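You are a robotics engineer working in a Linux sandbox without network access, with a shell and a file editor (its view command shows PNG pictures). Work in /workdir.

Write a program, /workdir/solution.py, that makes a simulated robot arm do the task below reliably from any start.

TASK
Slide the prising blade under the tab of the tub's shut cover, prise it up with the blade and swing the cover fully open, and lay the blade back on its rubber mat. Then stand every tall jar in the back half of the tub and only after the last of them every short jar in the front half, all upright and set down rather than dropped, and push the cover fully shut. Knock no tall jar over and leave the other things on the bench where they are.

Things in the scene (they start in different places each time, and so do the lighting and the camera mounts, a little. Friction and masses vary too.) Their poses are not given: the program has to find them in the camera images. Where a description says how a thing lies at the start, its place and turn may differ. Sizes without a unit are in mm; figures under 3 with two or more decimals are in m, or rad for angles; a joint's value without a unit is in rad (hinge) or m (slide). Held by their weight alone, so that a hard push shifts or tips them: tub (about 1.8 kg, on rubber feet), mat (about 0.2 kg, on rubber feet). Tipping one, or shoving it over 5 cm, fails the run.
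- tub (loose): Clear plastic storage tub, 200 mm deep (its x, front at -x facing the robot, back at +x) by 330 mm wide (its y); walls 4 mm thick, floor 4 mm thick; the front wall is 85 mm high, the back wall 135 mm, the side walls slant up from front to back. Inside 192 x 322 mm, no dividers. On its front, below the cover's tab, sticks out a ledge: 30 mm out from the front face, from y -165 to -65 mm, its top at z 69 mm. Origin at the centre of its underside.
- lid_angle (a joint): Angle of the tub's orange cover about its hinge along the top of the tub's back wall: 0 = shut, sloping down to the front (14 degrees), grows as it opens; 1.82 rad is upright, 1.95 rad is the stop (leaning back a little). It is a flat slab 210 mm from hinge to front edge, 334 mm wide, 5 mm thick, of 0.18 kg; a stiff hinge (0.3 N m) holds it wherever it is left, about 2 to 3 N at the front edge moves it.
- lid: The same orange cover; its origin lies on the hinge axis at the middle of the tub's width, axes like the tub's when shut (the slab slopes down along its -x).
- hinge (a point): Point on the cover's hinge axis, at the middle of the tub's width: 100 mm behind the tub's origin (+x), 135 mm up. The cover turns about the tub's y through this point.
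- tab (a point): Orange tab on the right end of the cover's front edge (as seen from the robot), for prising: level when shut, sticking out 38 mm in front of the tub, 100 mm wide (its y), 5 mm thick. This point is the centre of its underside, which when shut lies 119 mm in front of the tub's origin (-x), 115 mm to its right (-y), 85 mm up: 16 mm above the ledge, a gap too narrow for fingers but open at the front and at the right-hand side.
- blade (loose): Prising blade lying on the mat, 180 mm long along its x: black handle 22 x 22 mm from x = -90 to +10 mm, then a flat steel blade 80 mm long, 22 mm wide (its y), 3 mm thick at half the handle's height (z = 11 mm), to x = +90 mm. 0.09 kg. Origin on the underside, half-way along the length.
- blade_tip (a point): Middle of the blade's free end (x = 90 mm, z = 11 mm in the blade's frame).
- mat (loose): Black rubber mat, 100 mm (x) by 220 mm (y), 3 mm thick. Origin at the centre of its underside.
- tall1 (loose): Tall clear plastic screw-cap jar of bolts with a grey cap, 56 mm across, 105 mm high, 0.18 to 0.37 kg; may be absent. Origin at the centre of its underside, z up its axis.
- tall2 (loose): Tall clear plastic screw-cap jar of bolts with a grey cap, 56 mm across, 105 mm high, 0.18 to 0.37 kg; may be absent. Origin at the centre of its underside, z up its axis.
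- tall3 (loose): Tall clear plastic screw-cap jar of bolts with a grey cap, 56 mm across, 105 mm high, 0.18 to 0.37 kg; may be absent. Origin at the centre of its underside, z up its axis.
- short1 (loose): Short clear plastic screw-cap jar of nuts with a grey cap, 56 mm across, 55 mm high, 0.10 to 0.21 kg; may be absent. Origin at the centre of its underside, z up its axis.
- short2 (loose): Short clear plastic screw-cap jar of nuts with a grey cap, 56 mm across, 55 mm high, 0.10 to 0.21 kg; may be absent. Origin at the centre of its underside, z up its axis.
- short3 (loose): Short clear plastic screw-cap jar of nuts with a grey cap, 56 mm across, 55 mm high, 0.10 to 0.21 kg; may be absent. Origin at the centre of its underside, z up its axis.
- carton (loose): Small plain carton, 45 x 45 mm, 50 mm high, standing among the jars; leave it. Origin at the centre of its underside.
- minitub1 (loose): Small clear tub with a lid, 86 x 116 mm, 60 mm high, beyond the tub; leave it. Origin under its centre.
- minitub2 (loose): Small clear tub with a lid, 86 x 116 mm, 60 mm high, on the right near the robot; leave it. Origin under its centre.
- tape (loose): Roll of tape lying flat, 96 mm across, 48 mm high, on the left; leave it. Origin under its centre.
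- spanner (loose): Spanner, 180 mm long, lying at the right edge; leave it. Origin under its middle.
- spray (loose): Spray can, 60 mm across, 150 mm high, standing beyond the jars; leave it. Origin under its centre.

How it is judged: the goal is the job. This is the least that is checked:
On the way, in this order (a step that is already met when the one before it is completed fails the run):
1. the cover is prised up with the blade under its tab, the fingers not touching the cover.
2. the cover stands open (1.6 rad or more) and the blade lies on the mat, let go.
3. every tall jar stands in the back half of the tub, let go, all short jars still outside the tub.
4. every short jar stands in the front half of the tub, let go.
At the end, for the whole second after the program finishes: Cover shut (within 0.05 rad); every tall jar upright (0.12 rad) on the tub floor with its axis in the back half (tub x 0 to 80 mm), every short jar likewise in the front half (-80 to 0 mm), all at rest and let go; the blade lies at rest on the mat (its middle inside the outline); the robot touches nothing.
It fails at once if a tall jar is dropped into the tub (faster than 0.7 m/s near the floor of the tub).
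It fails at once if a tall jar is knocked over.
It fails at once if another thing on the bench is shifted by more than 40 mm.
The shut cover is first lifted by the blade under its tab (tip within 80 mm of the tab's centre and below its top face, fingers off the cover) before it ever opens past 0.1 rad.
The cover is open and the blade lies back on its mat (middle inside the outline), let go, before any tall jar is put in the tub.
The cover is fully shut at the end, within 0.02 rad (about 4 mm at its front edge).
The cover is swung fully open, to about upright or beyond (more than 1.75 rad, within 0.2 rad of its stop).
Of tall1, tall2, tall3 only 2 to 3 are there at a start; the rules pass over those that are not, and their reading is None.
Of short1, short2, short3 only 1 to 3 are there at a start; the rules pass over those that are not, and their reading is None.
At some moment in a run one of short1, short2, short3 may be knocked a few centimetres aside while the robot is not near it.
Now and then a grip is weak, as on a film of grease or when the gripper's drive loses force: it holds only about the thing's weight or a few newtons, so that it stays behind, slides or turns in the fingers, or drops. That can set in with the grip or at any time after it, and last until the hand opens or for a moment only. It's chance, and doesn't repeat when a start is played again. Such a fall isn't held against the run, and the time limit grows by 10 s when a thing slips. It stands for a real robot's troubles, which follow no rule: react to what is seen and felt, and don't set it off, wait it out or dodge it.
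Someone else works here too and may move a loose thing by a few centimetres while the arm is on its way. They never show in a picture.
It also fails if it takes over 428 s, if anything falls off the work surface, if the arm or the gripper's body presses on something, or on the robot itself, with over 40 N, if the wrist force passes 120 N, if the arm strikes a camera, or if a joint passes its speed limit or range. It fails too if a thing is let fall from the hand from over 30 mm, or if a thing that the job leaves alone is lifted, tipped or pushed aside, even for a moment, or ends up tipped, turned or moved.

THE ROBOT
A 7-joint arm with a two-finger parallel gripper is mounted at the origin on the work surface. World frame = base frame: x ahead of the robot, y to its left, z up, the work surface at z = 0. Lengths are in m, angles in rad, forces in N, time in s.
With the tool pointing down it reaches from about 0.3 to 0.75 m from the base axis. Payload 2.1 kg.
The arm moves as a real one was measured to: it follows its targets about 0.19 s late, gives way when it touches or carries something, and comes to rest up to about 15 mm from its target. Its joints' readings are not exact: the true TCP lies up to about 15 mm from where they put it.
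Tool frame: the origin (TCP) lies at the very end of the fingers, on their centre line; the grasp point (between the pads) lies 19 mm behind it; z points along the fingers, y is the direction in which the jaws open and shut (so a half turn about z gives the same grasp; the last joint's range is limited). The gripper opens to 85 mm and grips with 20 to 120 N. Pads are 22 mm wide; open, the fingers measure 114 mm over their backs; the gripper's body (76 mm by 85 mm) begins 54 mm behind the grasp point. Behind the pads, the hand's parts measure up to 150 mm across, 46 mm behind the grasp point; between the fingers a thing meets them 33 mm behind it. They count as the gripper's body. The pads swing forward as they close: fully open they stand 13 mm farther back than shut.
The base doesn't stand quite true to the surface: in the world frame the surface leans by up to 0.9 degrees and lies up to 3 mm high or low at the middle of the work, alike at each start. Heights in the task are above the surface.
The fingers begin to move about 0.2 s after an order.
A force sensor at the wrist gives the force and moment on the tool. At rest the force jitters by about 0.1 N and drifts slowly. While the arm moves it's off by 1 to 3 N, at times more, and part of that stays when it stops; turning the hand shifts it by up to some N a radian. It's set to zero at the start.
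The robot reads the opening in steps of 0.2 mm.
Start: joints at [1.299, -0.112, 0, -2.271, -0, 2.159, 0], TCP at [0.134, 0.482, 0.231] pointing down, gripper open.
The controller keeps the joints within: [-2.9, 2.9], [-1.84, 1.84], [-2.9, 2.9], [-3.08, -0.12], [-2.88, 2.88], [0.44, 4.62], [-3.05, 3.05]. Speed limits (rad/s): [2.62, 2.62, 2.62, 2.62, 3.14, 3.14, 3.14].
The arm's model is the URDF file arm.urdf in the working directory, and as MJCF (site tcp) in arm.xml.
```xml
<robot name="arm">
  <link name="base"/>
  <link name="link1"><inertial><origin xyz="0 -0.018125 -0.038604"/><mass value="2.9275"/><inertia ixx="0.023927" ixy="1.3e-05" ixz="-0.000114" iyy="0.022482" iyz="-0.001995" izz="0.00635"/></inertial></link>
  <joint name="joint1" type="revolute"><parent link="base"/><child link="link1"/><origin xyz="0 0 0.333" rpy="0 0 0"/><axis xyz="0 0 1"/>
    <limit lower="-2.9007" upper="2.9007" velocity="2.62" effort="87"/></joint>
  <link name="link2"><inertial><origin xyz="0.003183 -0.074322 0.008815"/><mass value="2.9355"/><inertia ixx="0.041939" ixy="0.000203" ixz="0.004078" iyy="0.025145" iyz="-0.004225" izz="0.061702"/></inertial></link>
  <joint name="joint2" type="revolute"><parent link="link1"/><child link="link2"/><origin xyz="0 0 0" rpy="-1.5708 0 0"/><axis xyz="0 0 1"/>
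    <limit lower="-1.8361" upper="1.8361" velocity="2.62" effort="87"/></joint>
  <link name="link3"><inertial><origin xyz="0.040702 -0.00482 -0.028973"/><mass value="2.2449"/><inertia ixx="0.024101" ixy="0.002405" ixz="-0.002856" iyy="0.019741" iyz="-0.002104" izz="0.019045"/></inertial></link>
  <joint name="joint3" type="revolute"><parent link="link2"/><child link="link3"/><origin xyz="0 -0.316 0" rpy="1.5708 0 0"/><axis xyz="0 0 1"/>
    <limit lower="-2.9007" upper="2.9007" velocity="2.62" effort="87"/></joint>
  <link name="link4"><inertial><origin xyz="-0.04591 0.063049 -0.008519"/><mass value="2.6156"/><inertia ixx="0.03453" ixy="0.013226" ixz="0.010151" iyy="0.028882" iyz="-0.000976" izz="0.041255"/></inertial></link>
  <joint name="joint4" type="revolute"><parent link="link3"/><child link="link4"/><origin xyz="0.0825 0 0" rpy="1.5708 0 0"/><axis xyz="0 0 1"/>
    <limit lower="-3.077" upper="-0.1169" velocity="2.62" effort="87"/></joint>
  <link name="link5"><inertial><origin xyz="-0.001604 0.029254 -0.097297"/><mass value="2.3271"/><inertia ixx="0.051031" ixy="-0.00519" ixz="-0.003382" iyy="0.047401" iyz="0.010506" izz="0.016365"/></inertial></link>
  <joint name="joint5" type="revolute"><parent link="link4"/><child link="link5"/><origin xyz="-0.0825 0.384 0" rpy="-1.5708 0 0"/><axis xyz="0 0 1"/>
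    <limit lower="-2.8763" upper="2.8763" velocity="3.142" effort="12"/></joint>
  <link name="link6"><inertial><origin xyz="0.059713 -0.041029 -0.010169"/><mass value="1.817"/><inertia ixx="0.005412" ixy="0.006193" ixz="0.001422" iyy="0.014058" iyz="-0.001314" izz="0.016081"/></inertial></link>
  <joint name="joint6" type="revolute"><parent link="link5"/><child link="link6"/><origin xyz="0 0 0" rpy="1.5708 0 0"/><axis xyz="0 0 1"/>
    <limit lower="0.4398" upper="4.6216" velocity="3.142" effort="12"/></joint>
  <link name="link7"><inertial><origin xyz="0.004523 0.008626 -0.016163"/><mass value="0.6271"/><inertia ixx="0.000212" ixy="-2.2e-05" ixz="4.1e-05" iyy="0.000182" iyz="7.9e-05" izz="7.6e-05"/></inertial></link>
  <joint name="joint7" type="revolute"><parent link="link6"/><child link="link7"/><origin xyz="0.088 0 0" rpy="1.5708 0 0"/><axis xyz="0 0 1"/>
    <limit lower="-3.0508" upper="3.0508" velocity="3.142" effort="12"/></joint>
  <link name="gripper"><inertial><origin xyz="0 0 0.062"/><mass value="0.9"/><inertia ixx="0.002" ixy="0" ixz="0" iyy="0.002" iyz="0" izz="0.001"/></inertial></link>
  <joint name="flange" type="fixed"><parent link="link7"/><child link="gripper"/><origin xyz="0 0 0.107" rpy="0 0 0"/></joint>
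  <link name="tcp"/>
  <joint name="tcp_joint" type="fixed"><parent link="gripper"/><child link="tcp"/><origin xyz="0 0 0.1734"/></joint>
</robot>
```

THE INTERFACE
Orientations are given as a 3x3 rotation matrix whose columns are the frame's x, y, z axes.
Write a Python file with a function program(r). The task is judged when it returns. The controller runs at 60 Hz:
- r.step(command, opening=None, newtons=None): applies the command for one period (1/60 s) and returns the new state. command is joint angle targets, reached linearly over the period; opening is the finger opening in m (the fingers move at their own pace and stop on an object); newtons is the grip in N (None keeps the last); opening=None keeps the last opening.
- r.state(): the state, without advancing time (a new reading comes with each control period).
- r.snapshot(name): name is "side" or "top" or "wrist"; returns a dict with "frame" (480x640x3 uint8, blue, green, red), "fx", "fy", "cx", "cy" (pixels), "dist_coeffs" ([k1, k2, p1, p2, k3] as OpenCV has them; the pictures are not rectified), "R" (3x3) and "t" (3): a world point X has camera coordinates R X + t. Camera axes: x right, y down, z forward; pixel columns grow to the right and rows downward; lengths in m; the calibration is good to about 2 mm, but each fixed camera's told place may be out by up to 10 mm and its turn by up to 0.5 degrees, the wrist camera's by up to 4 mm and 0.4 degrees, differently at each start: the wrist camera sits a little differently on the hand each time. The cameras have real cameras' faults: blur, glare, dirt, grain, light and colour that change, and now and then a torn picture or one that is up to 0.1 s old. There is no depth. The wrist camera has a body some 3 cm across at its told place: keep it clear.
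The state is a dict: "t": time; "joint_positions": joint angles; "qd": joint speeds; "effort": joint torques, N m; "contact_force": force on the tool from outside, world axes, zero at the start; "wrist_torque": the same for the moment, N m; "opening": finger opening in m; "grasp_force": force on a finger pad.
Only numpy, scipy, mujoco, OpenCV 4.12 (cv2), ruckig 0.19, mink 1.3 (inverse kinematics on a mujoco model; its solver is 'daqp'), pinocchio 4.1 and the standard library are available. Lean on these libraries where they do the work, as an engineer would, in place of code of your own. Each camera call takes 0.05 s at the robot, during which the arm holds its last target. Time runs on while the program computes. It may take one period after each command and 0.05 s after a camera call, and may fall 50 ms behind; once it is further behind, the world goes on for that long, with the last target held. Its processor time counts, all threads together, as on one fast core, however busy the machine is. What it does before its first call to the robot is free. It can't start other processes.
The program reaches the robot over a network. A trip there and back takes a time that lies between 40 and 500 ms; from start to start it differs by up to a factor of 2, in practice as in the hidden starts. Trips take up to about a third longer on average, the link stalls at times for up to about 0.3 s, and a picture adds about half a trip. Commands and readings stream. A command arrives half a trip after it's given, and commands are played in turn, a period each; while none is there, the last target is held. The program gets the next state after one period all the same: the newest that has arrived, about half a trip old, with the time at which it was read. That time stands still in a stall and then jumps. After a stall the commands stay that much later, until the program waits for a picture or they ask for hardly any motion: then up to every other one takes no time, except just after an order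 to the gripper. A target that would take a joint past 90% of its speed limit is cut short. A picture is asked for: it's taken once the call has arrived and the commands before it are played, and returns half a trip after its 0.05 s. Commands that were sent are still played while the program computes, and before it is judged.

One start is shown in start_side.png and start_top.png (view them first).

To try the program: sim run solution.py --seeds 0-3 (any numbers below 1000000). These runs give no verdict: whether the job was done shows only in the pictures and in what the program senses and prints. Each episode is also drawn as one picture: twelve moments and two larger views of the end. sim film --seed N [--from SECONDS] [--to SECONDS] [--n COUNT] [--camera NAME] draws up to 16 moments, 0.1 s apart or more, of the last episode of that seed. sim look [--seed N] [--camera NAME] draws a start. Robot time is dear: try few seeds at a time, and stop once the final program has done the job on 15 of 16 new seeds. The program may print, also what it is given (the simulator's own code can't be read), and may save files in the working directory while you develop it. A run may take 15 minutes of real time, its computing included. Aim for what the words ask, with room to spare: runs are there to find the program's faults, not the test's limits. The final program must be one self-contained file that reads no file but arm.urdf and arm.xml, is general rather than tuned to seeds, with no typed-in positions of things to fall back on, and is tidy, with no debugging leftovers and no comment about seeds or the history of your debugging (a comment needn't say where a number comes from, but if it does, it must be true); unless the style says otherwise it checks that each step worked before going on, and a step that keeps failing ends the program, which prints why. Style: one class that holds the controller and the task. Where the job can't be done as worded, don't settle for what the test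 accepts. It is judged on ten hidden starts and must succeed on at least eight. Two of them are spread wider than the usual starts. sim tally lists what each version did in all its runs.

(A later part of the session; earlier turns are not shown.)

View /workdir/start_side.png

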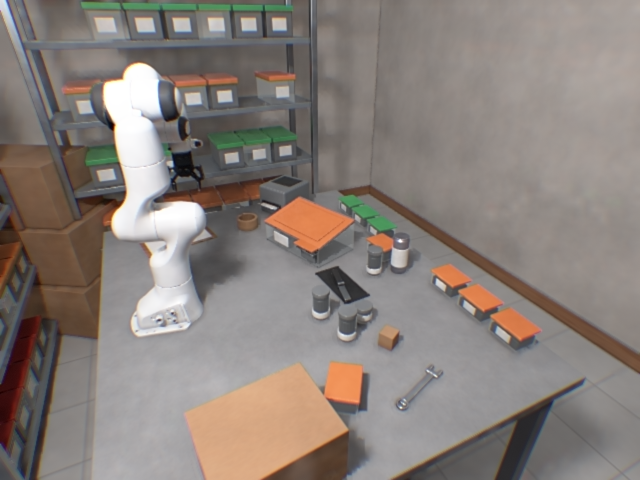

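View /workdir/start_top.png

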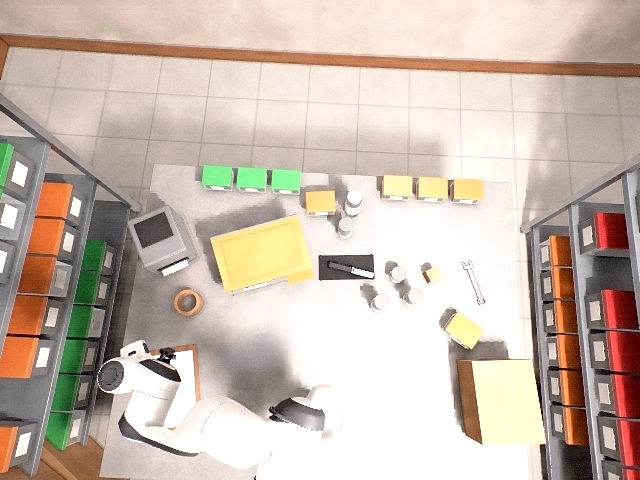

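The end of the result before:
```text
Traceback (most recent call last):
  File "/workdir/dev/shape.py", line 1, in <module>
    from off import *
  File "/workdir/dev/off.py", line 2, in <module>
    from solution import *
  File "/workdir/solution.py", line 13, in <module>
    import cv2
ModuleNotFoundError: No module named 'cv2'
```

```bash
cd /workdir; OMP_NUM_THREADS=1 python dev/shape.py
```

```text
  20.5 s  found 1 tall and 4 short jars
0.4269788972266393 [ 0.0074  0.0031 -0.002   0.0216 -0.0075  0.011  -0.0042  0.0074  0.0007  0.0005 -0.0001  0.0001  0.0016  0.0003  0.0002] 
     [-3.2 -0.2 -1.8  0.4 -0.  -1.2  0.9  0.   0.1  0.   0.1 -0.5]
  34.8 s  found 2 tall and 2 short jars
0.37831772230761807 [ 0.0234 -0.0127  0.002   0.0065 -0.0018  0.0258  0.0041  0.0092  0.0018 -0.0038 -0.0006 -0.0001  0.001  -0.0003 -0.    ] 
     [-3.  -0.1 -0.   0.  -0.7 -0.8  0.6 -0.3 -0.3 -0.3 -0.3 -0.4]
  34.8 s  found 3 tall and 1 short jars
0.5267547383355271 [ 0.0249 -0.0052  0.0038  0.0133  0.0014  0.0171 -0.0011  0.0115 -0.005  -0.0018  0.     -0.      0.0024 -0.      0.0002] 
     [ 2.4  0.   0.   0.1  1.2 -0.4  0.6  0.3  0.   0.4  0.  -0.2]
  20.6 s  found 4 tall and 2 short jars
0.4342714890724905 [ 0.0257 -0.0046  0.0057  0.015  -0.0013  0.0196 -0.0007  0.0082 -0.0071  0.0005 -0.0013 -0.      0.0004 -0.0069  0.    ] 
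     [ 1.4  0.1 -2.1 -0.1  0.3 -0.7  0.9 -0.  -0.  -0.  -0.1 -0.3]
  24.1 s  found 3 tall and 3 short jars
0.5081248500721071 [ 0.0224 -0.0074  0.0119  0.0101 -0.0133  0.0199 -0.004   0.0077 -0.002  -0.0011  0.      0.      0.0039 -0.0004  0.0002] 
     [ 0.4  0.1  0.3 -0.1  1.7 -0.5  0.4 -0.2 -0.  -0.2 -0.  -0.4]
  22.7 s  found 2 tall and 3 short jars
0.4902855698709191 [ 0.0304 -0.0034  0.0143 -0.0264 -0.0098  0.0266 -0.0004  0.0073 -0.0001 -0.0002  0.0001 -0.      0.0468 -0.0013  0.0003] 
     [ 0.6 -0.9 -0.3 -0.2  0.1 -0.9 -0.2 -0.5 -0.3 -0.6 -0.3 -0.4]
```

```bash
cd /workdir; python - <<'E'
s=open('solution.py').read()
def rep(a,b,n=1):
    global s
    assert s.count(a)>=1,a
    s=s.replace(a,b)
rep('''def find_edges(view, outline, reach):
    """The picture's edges within reach pixels of an outline."""''','''def find_edges(view, outline, reach, hue=False):
    """The picture's edges within reach pixels of an outline; with hue, only changes of colour count."""''')
rep('''    slope = np.sqrt(np.mean((profile[:, 2:]''','''    if hue:
        profile /= profile.mean(2, keepdims=True)
    slope = np.sqrt(np.mean((profile[:, 2:]''')
rep('def fit_outline(views, outline, start, spread, reaches=(8, 4, 2)):','''def tempered(errors, scale):
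    """Errors whose squares grow only slowly beyond scale, so that stray edges count little."""
    return scale * np.sign(errors) * np.sqrt(np.log1p((errors / scale) ** 2))


def fit_outline(views, outline, start, spread, reaches=(8, 4, 2), hue=False):''')
rep('find_edges(view, outline(params, view), reach)','find_edges(view, outline(params, view), reach, hue)')
rep('''np.r_[weights * errors(p), (p - start) / spread], params,
                               x_scale=spread, loss="cauchy", f_scale=reach / 3, max_nfev=6).x''','''np.r_[0.5 * weights * tempered(errors(p), reach / 2), (p - start) / spread],
                               params, x_scale=spread, max_nfev=6).x''')
rep("(24, 12, 6, 3))","(24, 12, 6, 3), hue=True)")
rep('''(12, 5, 3) if index < 2 else (5, 3))''','''(12, 5, 3) if index < 2 else (5, 3), index == 0)''')
rep('find_edges(view, outline(fit, view), 2)','find_edges(view, outline(fit, view), 2, index == 0)')
rep('''off = [0.3 * m.weight * misses(m, placed(poses[i], shape)) for''','''off = [0.3 * m.weight * tempered(misses(m, placed(poses[i], shape)), 2) for''')
rep('''[0.5 * pad_match.weight * misses(pad_match, pad_outline(0, pads)),''','''[0.5 * pad_match.weight * tempered(misses(pad_match, pad_outline(0, pads)), 2),''')
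rep('x_scale=spread, loss="soft_l1", f_scale=0.4, max_nfev=12','x_scale=spread, max_nfev=12')
rep('CAP_EDGES = ring(0.0283)','CAP_EDGES = ring(JAR_RADIUS)')
open('solution.py','w').write(s)
s=open('dev/shape.py').read()
rep('(5,3))','(5,3),i==0)');rep('o(f,v),3)','o(f,v),3,i==0)');rep("misses(m,placed(P[i],sh+off[i]))","tempered(misses(m,placed(P[i],sh+off[i])),1.5)");rep("loss='soft_l1',f_scale=.3,","")
open('dev/shape.py','w').write(s)
E
OMP_NUM_THREADS=1 python dev/shape.py
```

```text
  20.5 s  found 1 tall and 4 short jars
0.386140780176051 [ 0.0082  0.0007 -0.0048  0.0207 -0.0042  0.0123 -0.0018  0.0095  0.001   0.0004 -0.0002  0.0001  0.0015  0.0003  0.0007] 
     [-0.4 -0.1 -0.8  1.1  0.5  0.7  0.3  0.1  0.1  0.1  0.1 -0.2]
  34.8 s  found 2 tall and 1 short jars
0.3482956050947864 [ 0.0148 -0.0103 -0.0005  0.0077 -0.007   0.0234  0.0037  0.0132  0.002  -0.0009 -0.0006 -0.0002  0.0001 -0.0001  0.0009] 
     [-1.7  2.  -1.1  0.2 -0.6  0.5  1.7  0.  -0.2  0.  -0.2 -0.1]
  34.8 s  found 3 tall and 1 short jars
0.4723936784030869 [ 0.0204 -0.0049  0.0017  0.0134  0.0008  0.0177  0.0001  0.0138 -0.0022 -0.0006 -0.0002 -0.0001  0.0014 -0.      0.0009] 
     [-0.9  1.  -0.7  0.9 -0.5  0.6  1.3  0.5  0.1  0.6  0.1 -0.1]
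  20.6 s  found 2 tall and 2 short jars
0.4593863235268081 [ 0.0173 -0.0043  0.0007  0.0158 -0.0043  0.0186 -0.0001  0.0125 -0.0035  0.0003 -0.0004 -0.0001  0.0012 -0.0013  0.0009] 
     [-1.6  1.3 -1.8  0.4 -0.7 -0.1  1.8  0.  -0.   0.  -0.1 -0.1]
  24.1 s  found 3 tall and 3 short jars
0.4709202922197365 [ 0.0148 -0.0069  0.0044  0.0127 -0.0091  0.0182 -0.0005  0.0139  0.0018 -0.0005 -0.0003 -0.      0.0013 -0.0006  0.0009] 
     [-2.1  1.9 -1.3  0.5 -0.4  0.5  1.9  0.  -0.   0.1 -0.  -0.1]
  22.7 s  found 2 tall and 4 short jars
0.47137965376669544 [ 0.0225 -0.0029  0.0112  0.013  -0.0084  0.0145  0.0004  0.0119  0.0022 -0.0004 -0.     -0.0001  0.0034 -0.0012  0.0008] 
     [-1.2  1.6 -0.8  0.5 -1.3  0.7  1.5 -0.3 -0.3 -0.3 -0.3 -0.2]
```

```bash
cd /workdir; python - <<'E'
s=open('solution.py').read()
a=s.index('COVER_CORNERS = ');b=s.index('COVER_EDGES = ')
s=s[:a]+'''COVER_CORNERS = np.array([(0.099, -0.168, 0.135), (0.099, 0.168, 0.135), (-0.103, 0.168, 0.084), (-0.103, -0.065, 0.084),
                          (-0.138, -0.065, 0.085), (-0.138, -0.165, 0.085), (-0.103, -0.168, 0.084)])
'''+s[b:]
s=s.replace("if support > 0.35 and abs(centre[2] - floor - height) < 0.012:","if best + support > 1.1 and abs(centre[2] - floor - height) < 0.012:")
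open('solution.py','w').write(s)
E
cat > dev/ctl.py <<'E'
from off import *
import solution as S
class Arm:
    def __init__(s,D,fs=1):
        s.m=mujoco.MjModel.from_xml_path('arm.xml'); s.d=mujoco.MjData(s.m); s.m.opt.timestep=1/600
        s.m.dof_frictionloss[:]=np.array([.85,.85,.7,.83,.6,.8,.35])*fs; s.m.dof_solimp[:,:2]=.999
        s.d.qpos[:]=[1.299,-.112,0,-2.271,0,2.159,0]; mujoco.mj_forward(s.m,s.d); s.q=deque([s.d.qpos.copy()]*D); s.log=[]
    def state(s): return dict(t=s.d.time,joint_positions=s.d.qpos.copy(),qd=s.d.qvel.copy(),contact_force=np.zeros(3),opening=.085)
    def step(s,c,**k):
        s.q.append(c); c=s.q.popleft(); J=np.zeros((6,7))
        for i in range(10):
            mujoco.mj_jacSite(s.m,s.d,J[:3],J[3:],0); K=np.diag(JOINT_STIFFNESS)+J.T*TOOL_STIFFNESS@J
            Dm=np.diag([8,10.2,6,8.2,3,1.5,1])+J.T*np.array([8]*3+[3.]*3)@J
            s.d.qfrc_applied[:]=s.d.qfrc_bias+K@(c-s.d.qpos)-Dm@s.d.qvel-SAG_TORQUE*1.3; mujoco.mj_step(s.m,s.d)
        s.log.append((s.d.site_xpos[0].copy(),abs(s.d.qvel).max())); return s.state()
for D,fs in((20,1),(36,1.15),(5,.85)):
    A=Arm(D,fs); T=TubTask(A); T.delay=D/60+.1
    for p in [(.4,.3,.3,.6,0),(.5,-.2,.18,.9,0),(.35,-.35,.18,-1.5,.15),(.6,.2,.2,.3,.15),(.33,-.05,.18,-2.3,0)]:
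        p=np.array(p); t=A.d.time; c=time.process_time(); T.plan([(p,FAST)]); c=time.process_time()-c; T.move((p,FAST)); t1=A.d.time; T.settle(); t2=A.d.time; e=T.pose_at()-p
        n=len(A.log); T.move((p-(0,0,.1,0,0),.07)); T.hold(T.delay); dev=np.array([l[0] for l in A.log[n:]])[:,:2]-p[:2]
        print(D,round(c,3),round(t1-t,1),round(t2-t1,1),e*1000//.1/10,'descent dev',np.abs(dev).max(0)*1000//.1/10,(T.pose_at()-p)[2]); T.move((p,.2))
    print(max(l[1] for l in A.log))
E
OMP_NUM_THREADS=1 python dev/ctl.py
```

```text
20 0.004 1.7 2.3 [-0.4  0.6 -0.9 -0.9 -2.2] descent dev [0.4 0.6] -0.1012829492531899
20 0.008 2.3 1.3 [ 0.7  0.7 -0.5 -1.1  0.6] descent dev [0.8 0.9] -0.10075186714269344
20 0.005 2.1 1.5 [-0.1  0.8 -0.9  1.3 -0.9] descent dev [0.5 1.5] -0.10056935036345352
20 0.01 2.6 1.6 [-0.4  0.  -1.2  0.7 -1.5] descent dev [1.  0.9] -0.1006771524006391
20 0.006 2.1 0.8 [-1.  -0.1 -0.7  1.6  3.6] descent dev [1.1 0.6] -0.10166650580577025
1.3923366612878605
36 0.004 1.7 1.2 [0.6 0.7 0.3 3.2 3.5] descent dev [1.6 1.6] -0.10003424236397673
36 0.008 2.3 1.4 [-0.3  1.  -0.6  0.4  0.8] descent dev [0.8 1.6] -0.09972448369557083
36 0.005 2.1 1.4 [ 1.   0.1 -0.3  2.  -1.4] descent dev [1.3 2.2] -0.09958999150487693
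36 0.009 2.6 2.3 [ 0.2 -1.1 -0.6 -2.4  1.3] descent dev [0.8 0.9] -0.09939216156623895
36 0.006 2.1 1.6 [-0.5 -0.6  0.9  6.6  2.3] descent dev [1.2 0.4] -0.10031396282417179
1.395677483130551
5 0.004 1.7 2.2 [-0.7  1.4 -0.3  0.7 -0.7] descent dev [0.9 1.4] -0.10344460116569218
5 0.008 2.3 2.2 [ 0.2  1.3 -0.9 -0.1  0.2] descent dev [0.5 1.3] -0.10146307364127621
5 0.005 2.1 0.9 [ 0.8  0.5  0.5  0.9 -1. ] descent dev [1.1 0.9] -0.10286129268224362
5 0.01 2.6 2.2 [ 0.9 -2.1  0.1 -1.3  1.1] descent dev [0.9 2. ] -0.10244622931358477
5 0.006 2.1 1.0 [-0.1  0.2  0.3  1.8 -0.1] descent dev [1.1 1.1] -0.10238659014447851
1.4079774801696043
```

```bash
cd /workdir; cat > dev/rec.py <<'E'


class _Rec:
    def __init__(s, r): s.r=r; s.log=[]; s.pics=[]
    def state(s): return s.r.state()
    def step(s,c,**k):
        st=s.r.step(c,**k); s.log.append(np.r_[st['t'],c,st['joint_positions'],st['contact_force'],st['wrist_torque'],st['opening'],st['grasp_force'],s.T.goal]); return st
    def snapshot(s,n):
        a=s.r.snapshot(n); s.pics.append(dict(a,name=n,state=s.r.state())); return a
def program(r):
    import pickle,os,traceback
    np.set_printoptions(precision=4,suppress=True,linewidth=250)
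    R=_Rec(r); T=R.T=TubTask(R)
    try: T.run()
    except Exception: print(traceback.format_exc())
    finally:
        k=0
        while os.path.exists(f'data/r{k}.pkl'): k+=1
        pickle.dump((np.array(R.log),R.pics),open(f'data/r{k}.pkl','wb')); print('saved',k)
E
cat > dev/go.sh <<'E'
cd /workdir; cat solution.py dev/rec.py > dev/run.py; sim run dev/run.py --seeds $1
E
time sh dev/go.sh 3
```

```text
seed 3: ran (257.41 s, 4.62 s of it while the program computed)
  peaks (forces smoothed over 0.04 s; joint_speed as a share of its limit): {'wrist_N': 24.47, 'joint_speed': 0.49}; upsets: ['tub was moved 25 mm at 33.0 s', 'short3 knocked at 36.8 s']
  printed:
      22.4 s  found 2 tall and 3 short jars
      27.8 s  blade [ 0.5412 -0.0664  0.0028  4.1433] clearance 0.03
      37.8 s  grip 0.01991 at [-0.     -0.0034  0.0013 -0.003  -0.0026]
      40.4 s  in hand [-0.0009  0.0014  0.0221] 0.9523809523809523
      40.4 s  tip [-0.1201 -0.0009 -0.004 ]
      40.4 s  slant 0.7000000000000002 0.028999999999999998
      45.0 s  tub refit [0. 0. 0. 0.] 0.0
      52.0 s  touch True tip at [-0.11   -0.1212  0.0879]
      59.9 s  blocked False tip at [-0.116  -0.1251  0.0763]
      67.6 s  tip at [ 0.1175 -0.1283  0.3473] for [ 0.1266 -0.125   0.3473]
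      69.5 s  in hand [-0.0009  0.0013  0.0176] 0.8333333333333334
      79.1 s  laid True [-0.001   0.0023  0.0007 -0.0019 -0.0012]
      83.4 s  blade [ 0.0005  0.011  -0.0001 -0.0045]
      87.0 s  the cover stands at 1.897 rad
      90.7 s  jar [ 0.6944 -0.0617  0.105 ] room 0.018 opening 0.082 sees [(array([-0.    ,  0.0001,  0.0003]), np.float64(1.47))]
      96.3 s  at [-0.0008  0.0023  0.0011  0.0014 -0.0008]
      99.0 s  width 0.0543 weight [ 1.1286  0.1112 -4.4232]
     111.8 s  down True [ 0.0025 -0.0047  0.002  -0.0069  0.0057]
     116.0 s  placed [(array([0.0473, 0.0808, 0.1083]), np.float64(1.6))]
     120.2 s  jar [ 0.521  -0.2602  0.105 ] room 0.018 opening 0.082 sees [(array([-0.0012, -0.0002,  0.0004]), np.float64(1.53)), (array([ 0.0872,  0.0128, -0.0499]), np.float64(1.4))]
     124.5 s  at [-0.0005 -0.0039  0.0007 -0.0009  0.0004]
     127.2 s  width 0.0543 weight [ 1.0032 -0.1546 -4.0001]
     138.8 s  down True [ 0.0002 -0.0017  0.0027 -0.0029  0.0065]
     143.1 s  placed [(array([ 0.0418, -0.0881,  0.1088]), np.float64(1.18))]
     146.8 s  jar [ 0.6091 -0.2473  0.055 ] room 0.018 opening 0.082 sees [(array([-0.0003,  0.0006, -0.0012]), np.float64(1.49))]
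     151.2 s  at [-0.0008 -0.0014  0.0001 -0.0026  0.0013]
     153.9 s  width 0.054119 weight [ 0.3053 -0.0492 -1.9669]
     168.2 s  down True [-0.0029  0.0009  0.0011 -0.0006  0.0011]
     172.7 s  placed []
     177.5 s  jar [ 0.4015 -0.4532  0.055 ] room 0.018 opening 0.082 sees [(array([-0.0009, -0.0004, -0.0012]), np.float64(1.42))]
     183.2 s  at [ 0.0029  0.0021  0.0002 -0.001   0.0008]
     186.0 s  width 0.054119 weight [ 0.508  -0.3934 -3.3307]
     200.5 s  down True [-0.0003 -0.0011  0.0017 -0.0065  0.0037]
     204.9 s  placed [(array([-0.0508, -0.0867,  0.0603]), np.float64(1.32))]
     209.0 s  jar [ 0.2969 -0.3236  0.055 ] room 0.018 opening 0.082 sees [(array([-0.0262,  0.0704,  0.0024]), np.float64(1.34))]
     215.3 s  at [ 0.0024 -0.0012  0.0005 -0.0019  0.0011]
     218.2 s  width 0.053938 weight [ 0.2997 -0.0307  0.0829]
     232.9 s  down True [-0.0009 -0.0006 -0.0006 -0.0058  0.0019]
     237.3 s  placed [(array([-0.0465, -0.    ,  0.0604]), np.float64(1.48))]
     240.8 s  the cover stands at 1.899 rad
     252.4 s  pressed True [-0.0023 -0.0025  0.003  -0.0024  0.0126]
     255.9 s  the cover stands at 0.006 rad
     255.9 s  done
    saved 0
seed 3 drawn, picture: /workdir/pics/film_7_3.png
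1 run

real	4m19.204s
user	0m0.031s
sys	0m0.012s
```

View /workdir/pics/film_7_3.png

```bash
cd /workdir; cat > dev/pics.py <<'E'
import pickle,sys,cv2,numpy as np
log,pics=pickle.load(open(f'data/r{sys.argv[1]}.pkl','rb'))
t0,t1=float(sys.argv[2]),float(sys.argv[3]); ims=[]
for i,p in enumerate(pics):
    if t0<=p['state']['t']<=t1:
        im=cv2.convertScaleAbs(p['frame'],alpha=max(1,100/p['frame'].mean())); cv2.putText(im,f"{i} {p['state']['t']:.1f}",(5,25),0,.9,(0,255,0),2); ims.append(im)
n=4 if len(ims)>9 else 3
while len(ims)%n: ims.append(ims[0]*0)
m=np.vstack([np.hstack(ims[i:i+n]) for i in range(0,len(ims),n)]); f=min(1,2000/max(m.shape))
cv2.imwrite('pics/m.png',cv2.resize(m,None,fx=f,fy=f,interpolation=cv2.INTER_AREA))
E
python dev/pics.py 0 25 175
```

View /workdir/pics/m.png

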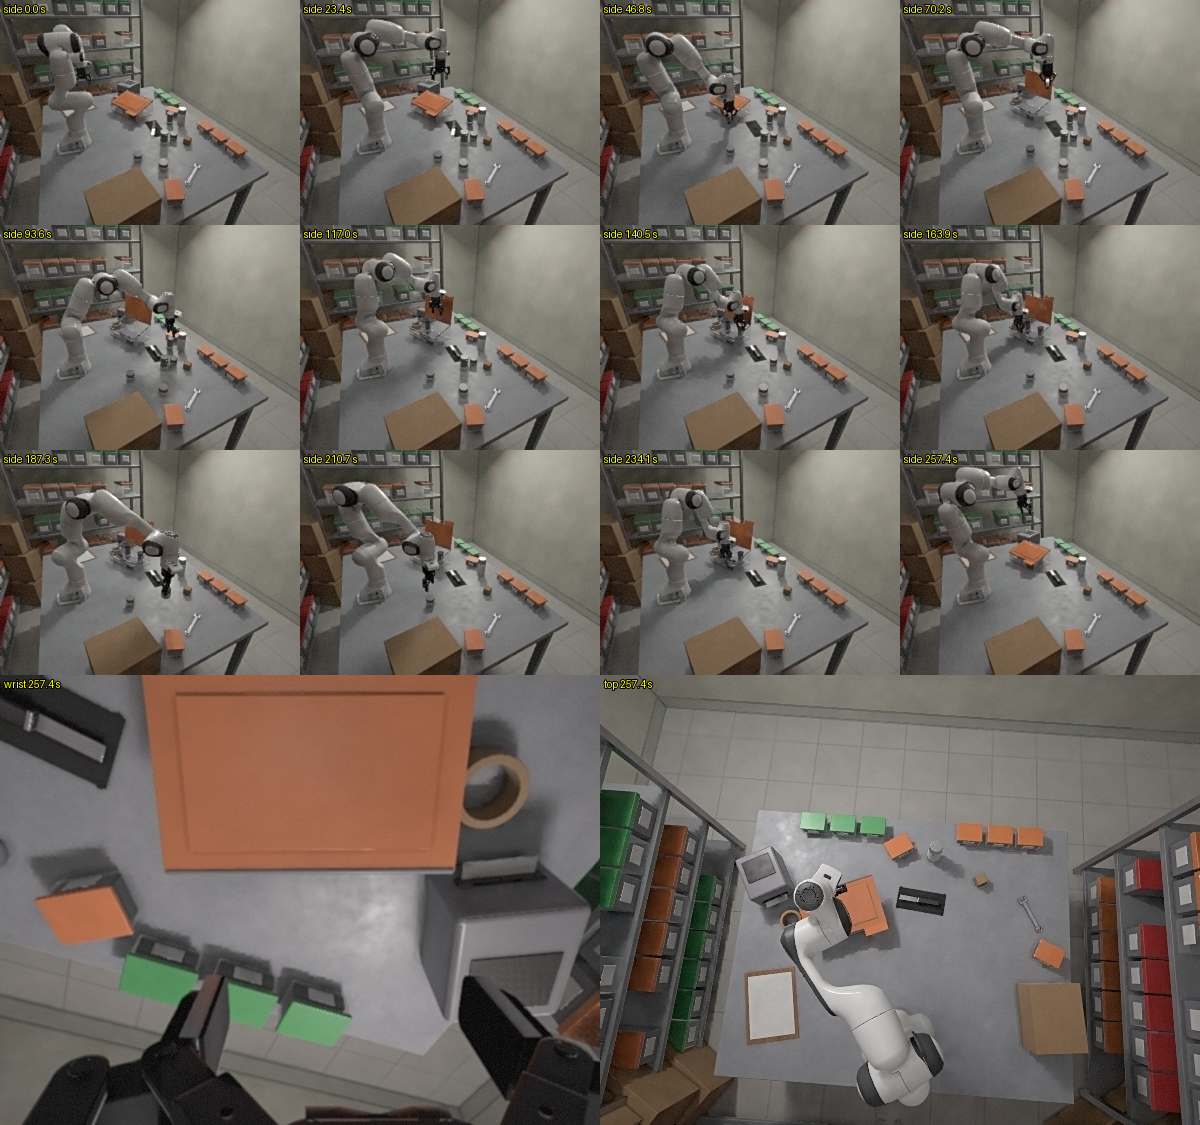

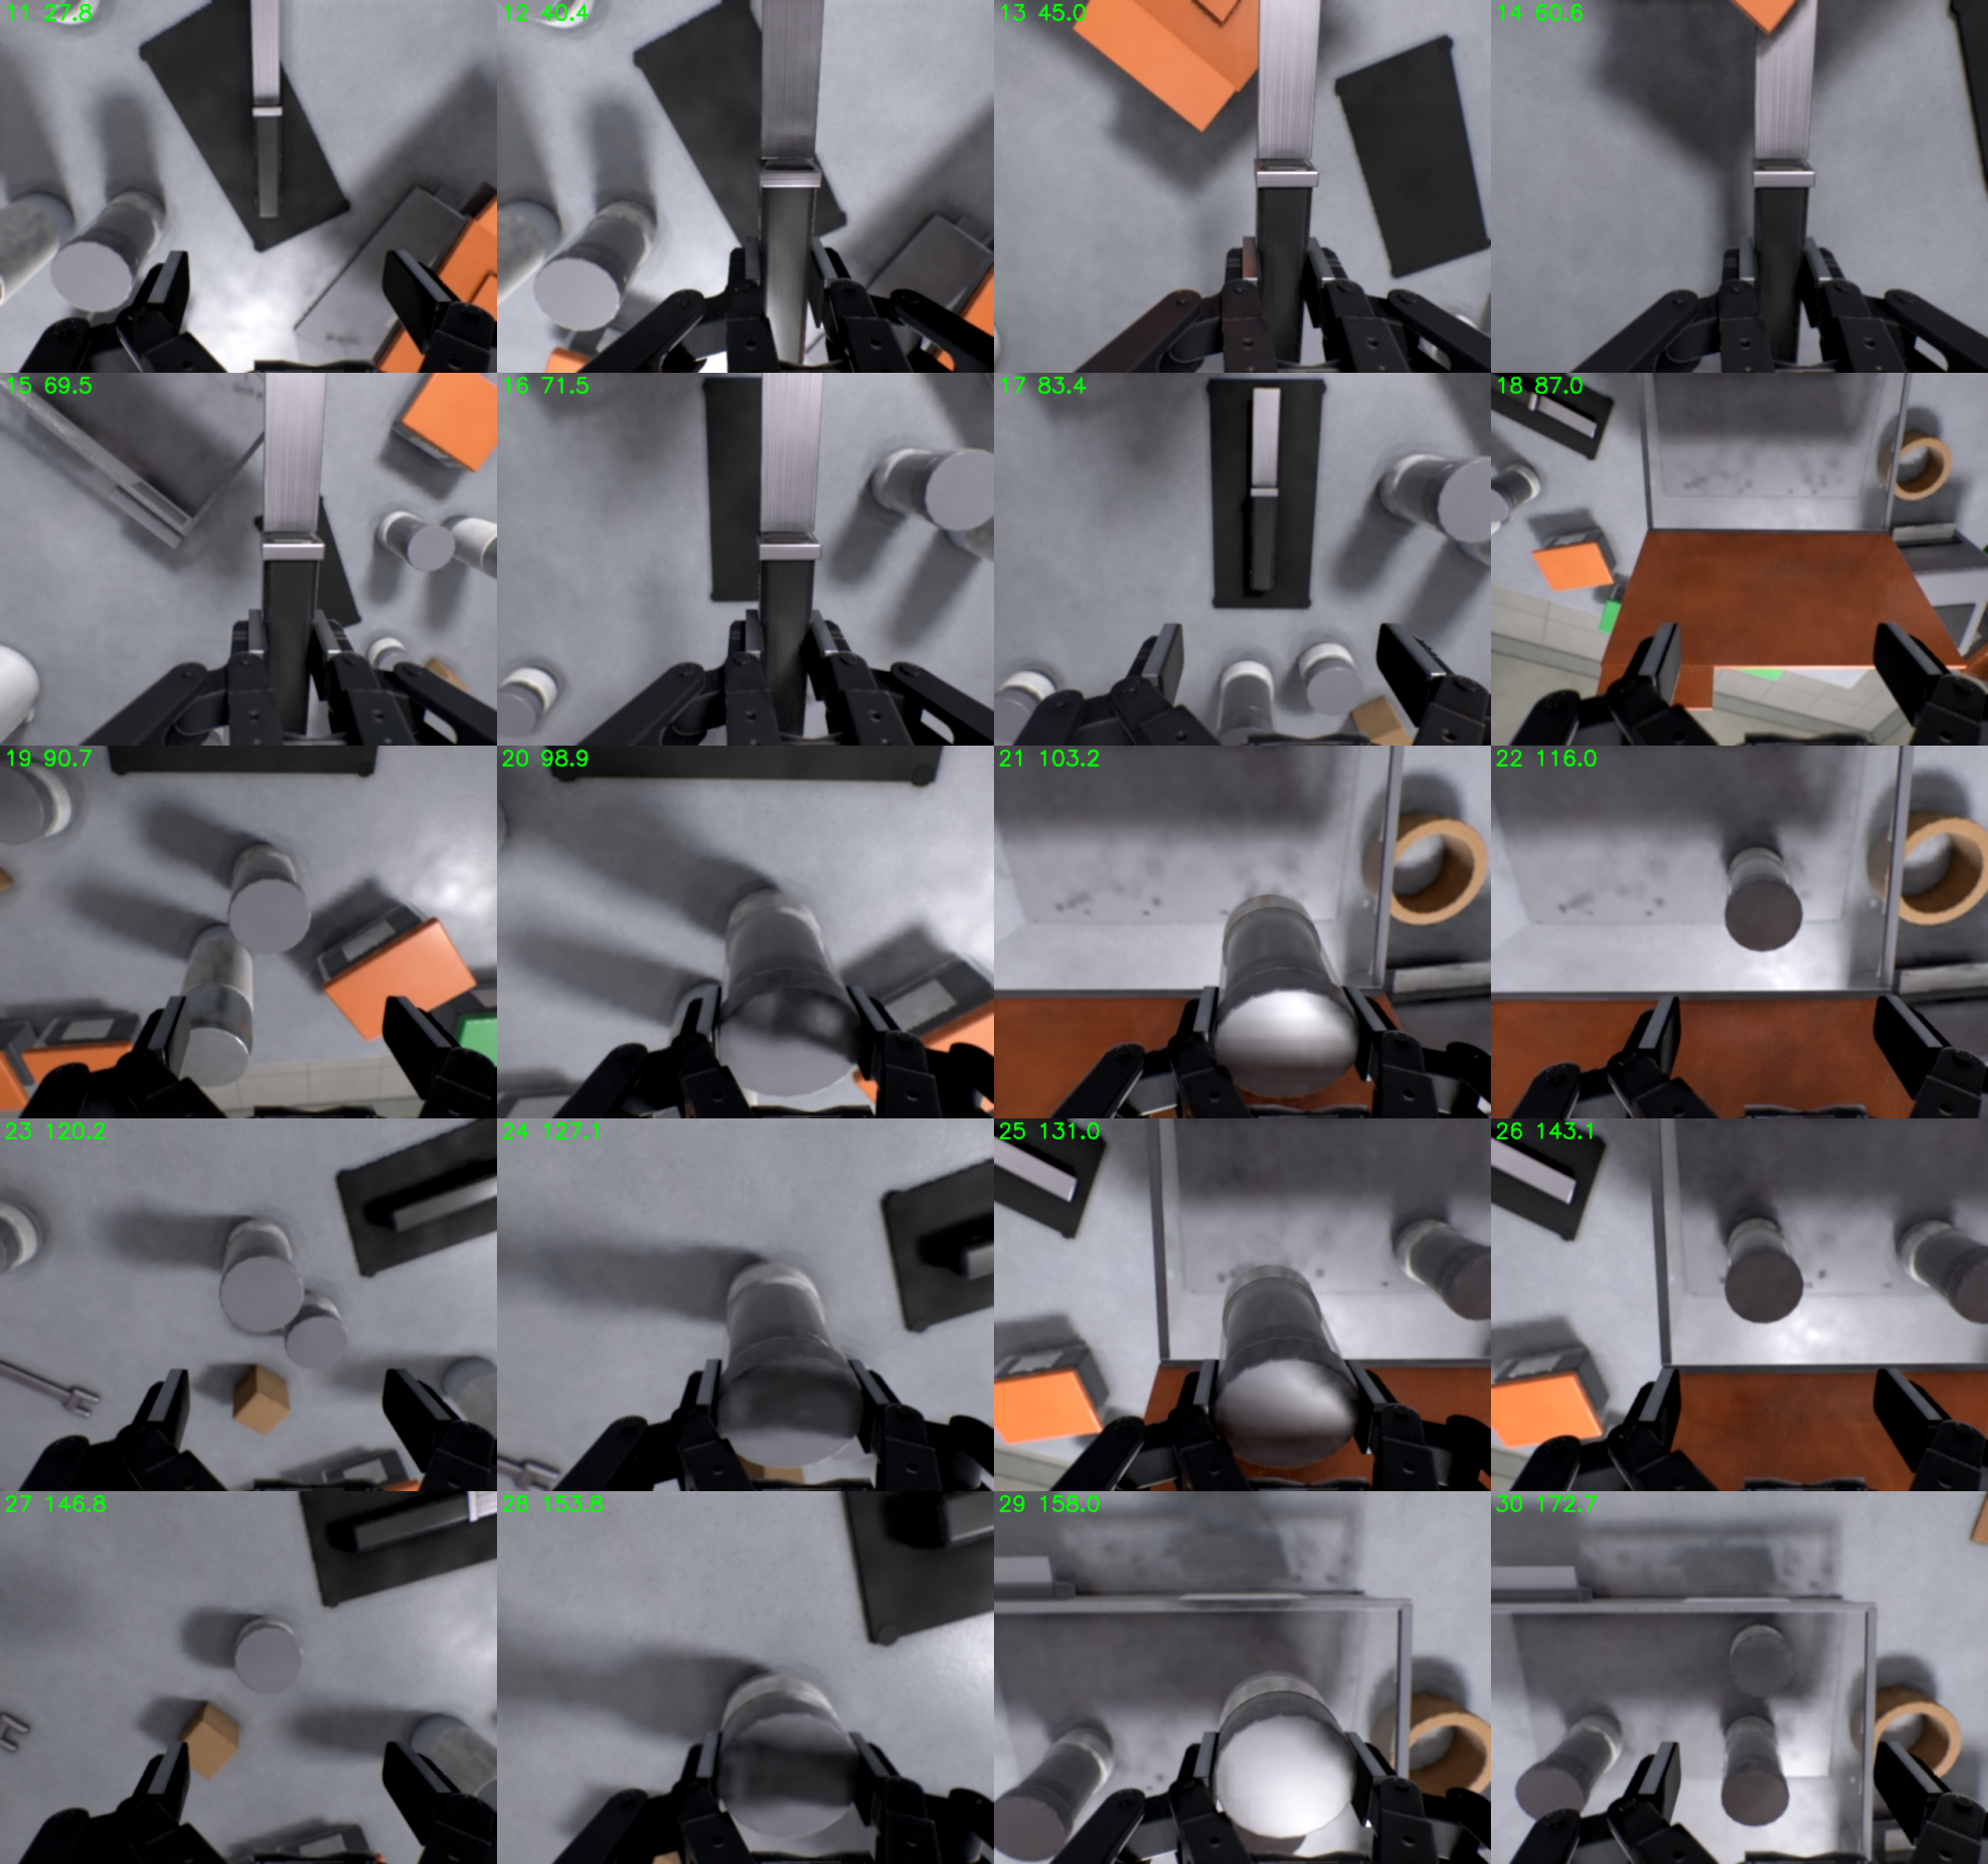

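```bash
cd /workdir; cat > dev/plot.py <<'E'
from off import *
log,pics=pickle.load(open(f'data/r{sys.argv[1]}.pkl','rb')); t0,t1=float(sys.argv[2]),float(sys.argv[3])
T=TubTask(Fake(pics)); L=log[(log[:,0]>=t0)&(log[:,0]<=t1)]
P=np.array([T.tool(l[8:15])[0] for l in L]); G=np.array([T.tool(l[23:30])[0] for l in L]); t=L[:,0]
E=[];EQ=[]
for i in range(len(L)):
    j=max(0,i-40); k=j+np.linalg.norm(L[j:i+1,23:30]-L[i,8:15],axis=1).argmin(); E.append(P[i]-G[k]); EQ.append(L[i,8:15]-L[k,23:30])
E=np.array(E);EQ=np.array(EQ)
pan=[('z, goal z',np.c_[P[:,2],G[:,2]],None),('xyz err mm',E*1000,8),('q1-3 err mrad',EQ[:,:3]*1000,20),('q4-7 err',EQ[:,3:]*1000,20),('force',L[:,15:18],12),('torque',L[:,18:21],1),('open mm, grasp N',np.c_[L[:,21]*1000,L[:,22]],None)]
W,H=1900,200; ims=[]
for name,Y,lim in pan:
    im=np.full((H,W,3),255,np.uint8); lo,hi=(-lim,lim) if lim else (Y.min(),Y.max()+1e-6)
    for v in np.linspace(lo,hi,5): y=int((hi-v)/(hi-lo)*(H-10))+5; cv2.line(im,(0,y),(W,y),(210,210,210)); cv2.putText(im,f'{v:.3g}',(0,y+8),0,.4,(0,0,0))
    for s in np.arange(np.ceil(t0),t1,max(1,(t1-t0)//25)): x=int((s-t0)/(t1-t0)*W); cv2.line(im,(x,0),(x,H),(225,225,225)); cv2.putText(im,f'{s:.0f}',(x,H-3),0,.4,(0,0,0))
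    for y,c in zip(Y.T,[(0,0,255),(0,160,0),(255,0,0),(0,0,0)]): cv2.polylines(im,[np.c_[(t-t0)/(t1-t0)*W,(hi-y)/(hi-lo)*(H-10)+5].astype(np.int32)],False,c)
    cv2.putText(im,name,(60,20),0,.6,(0,0,0)); ims.append(im)
cv2.imwrite('pics/'+(sys.argv[4] if len(sys.argv)>4 else 'm')+'.png',np.vstack(ims))
E
python dev/plot.py 0 26 84; python dev/plot.py 0 116 175 m2
```

View /workdir/pics/m.png

View /workdir/pics/m2.png

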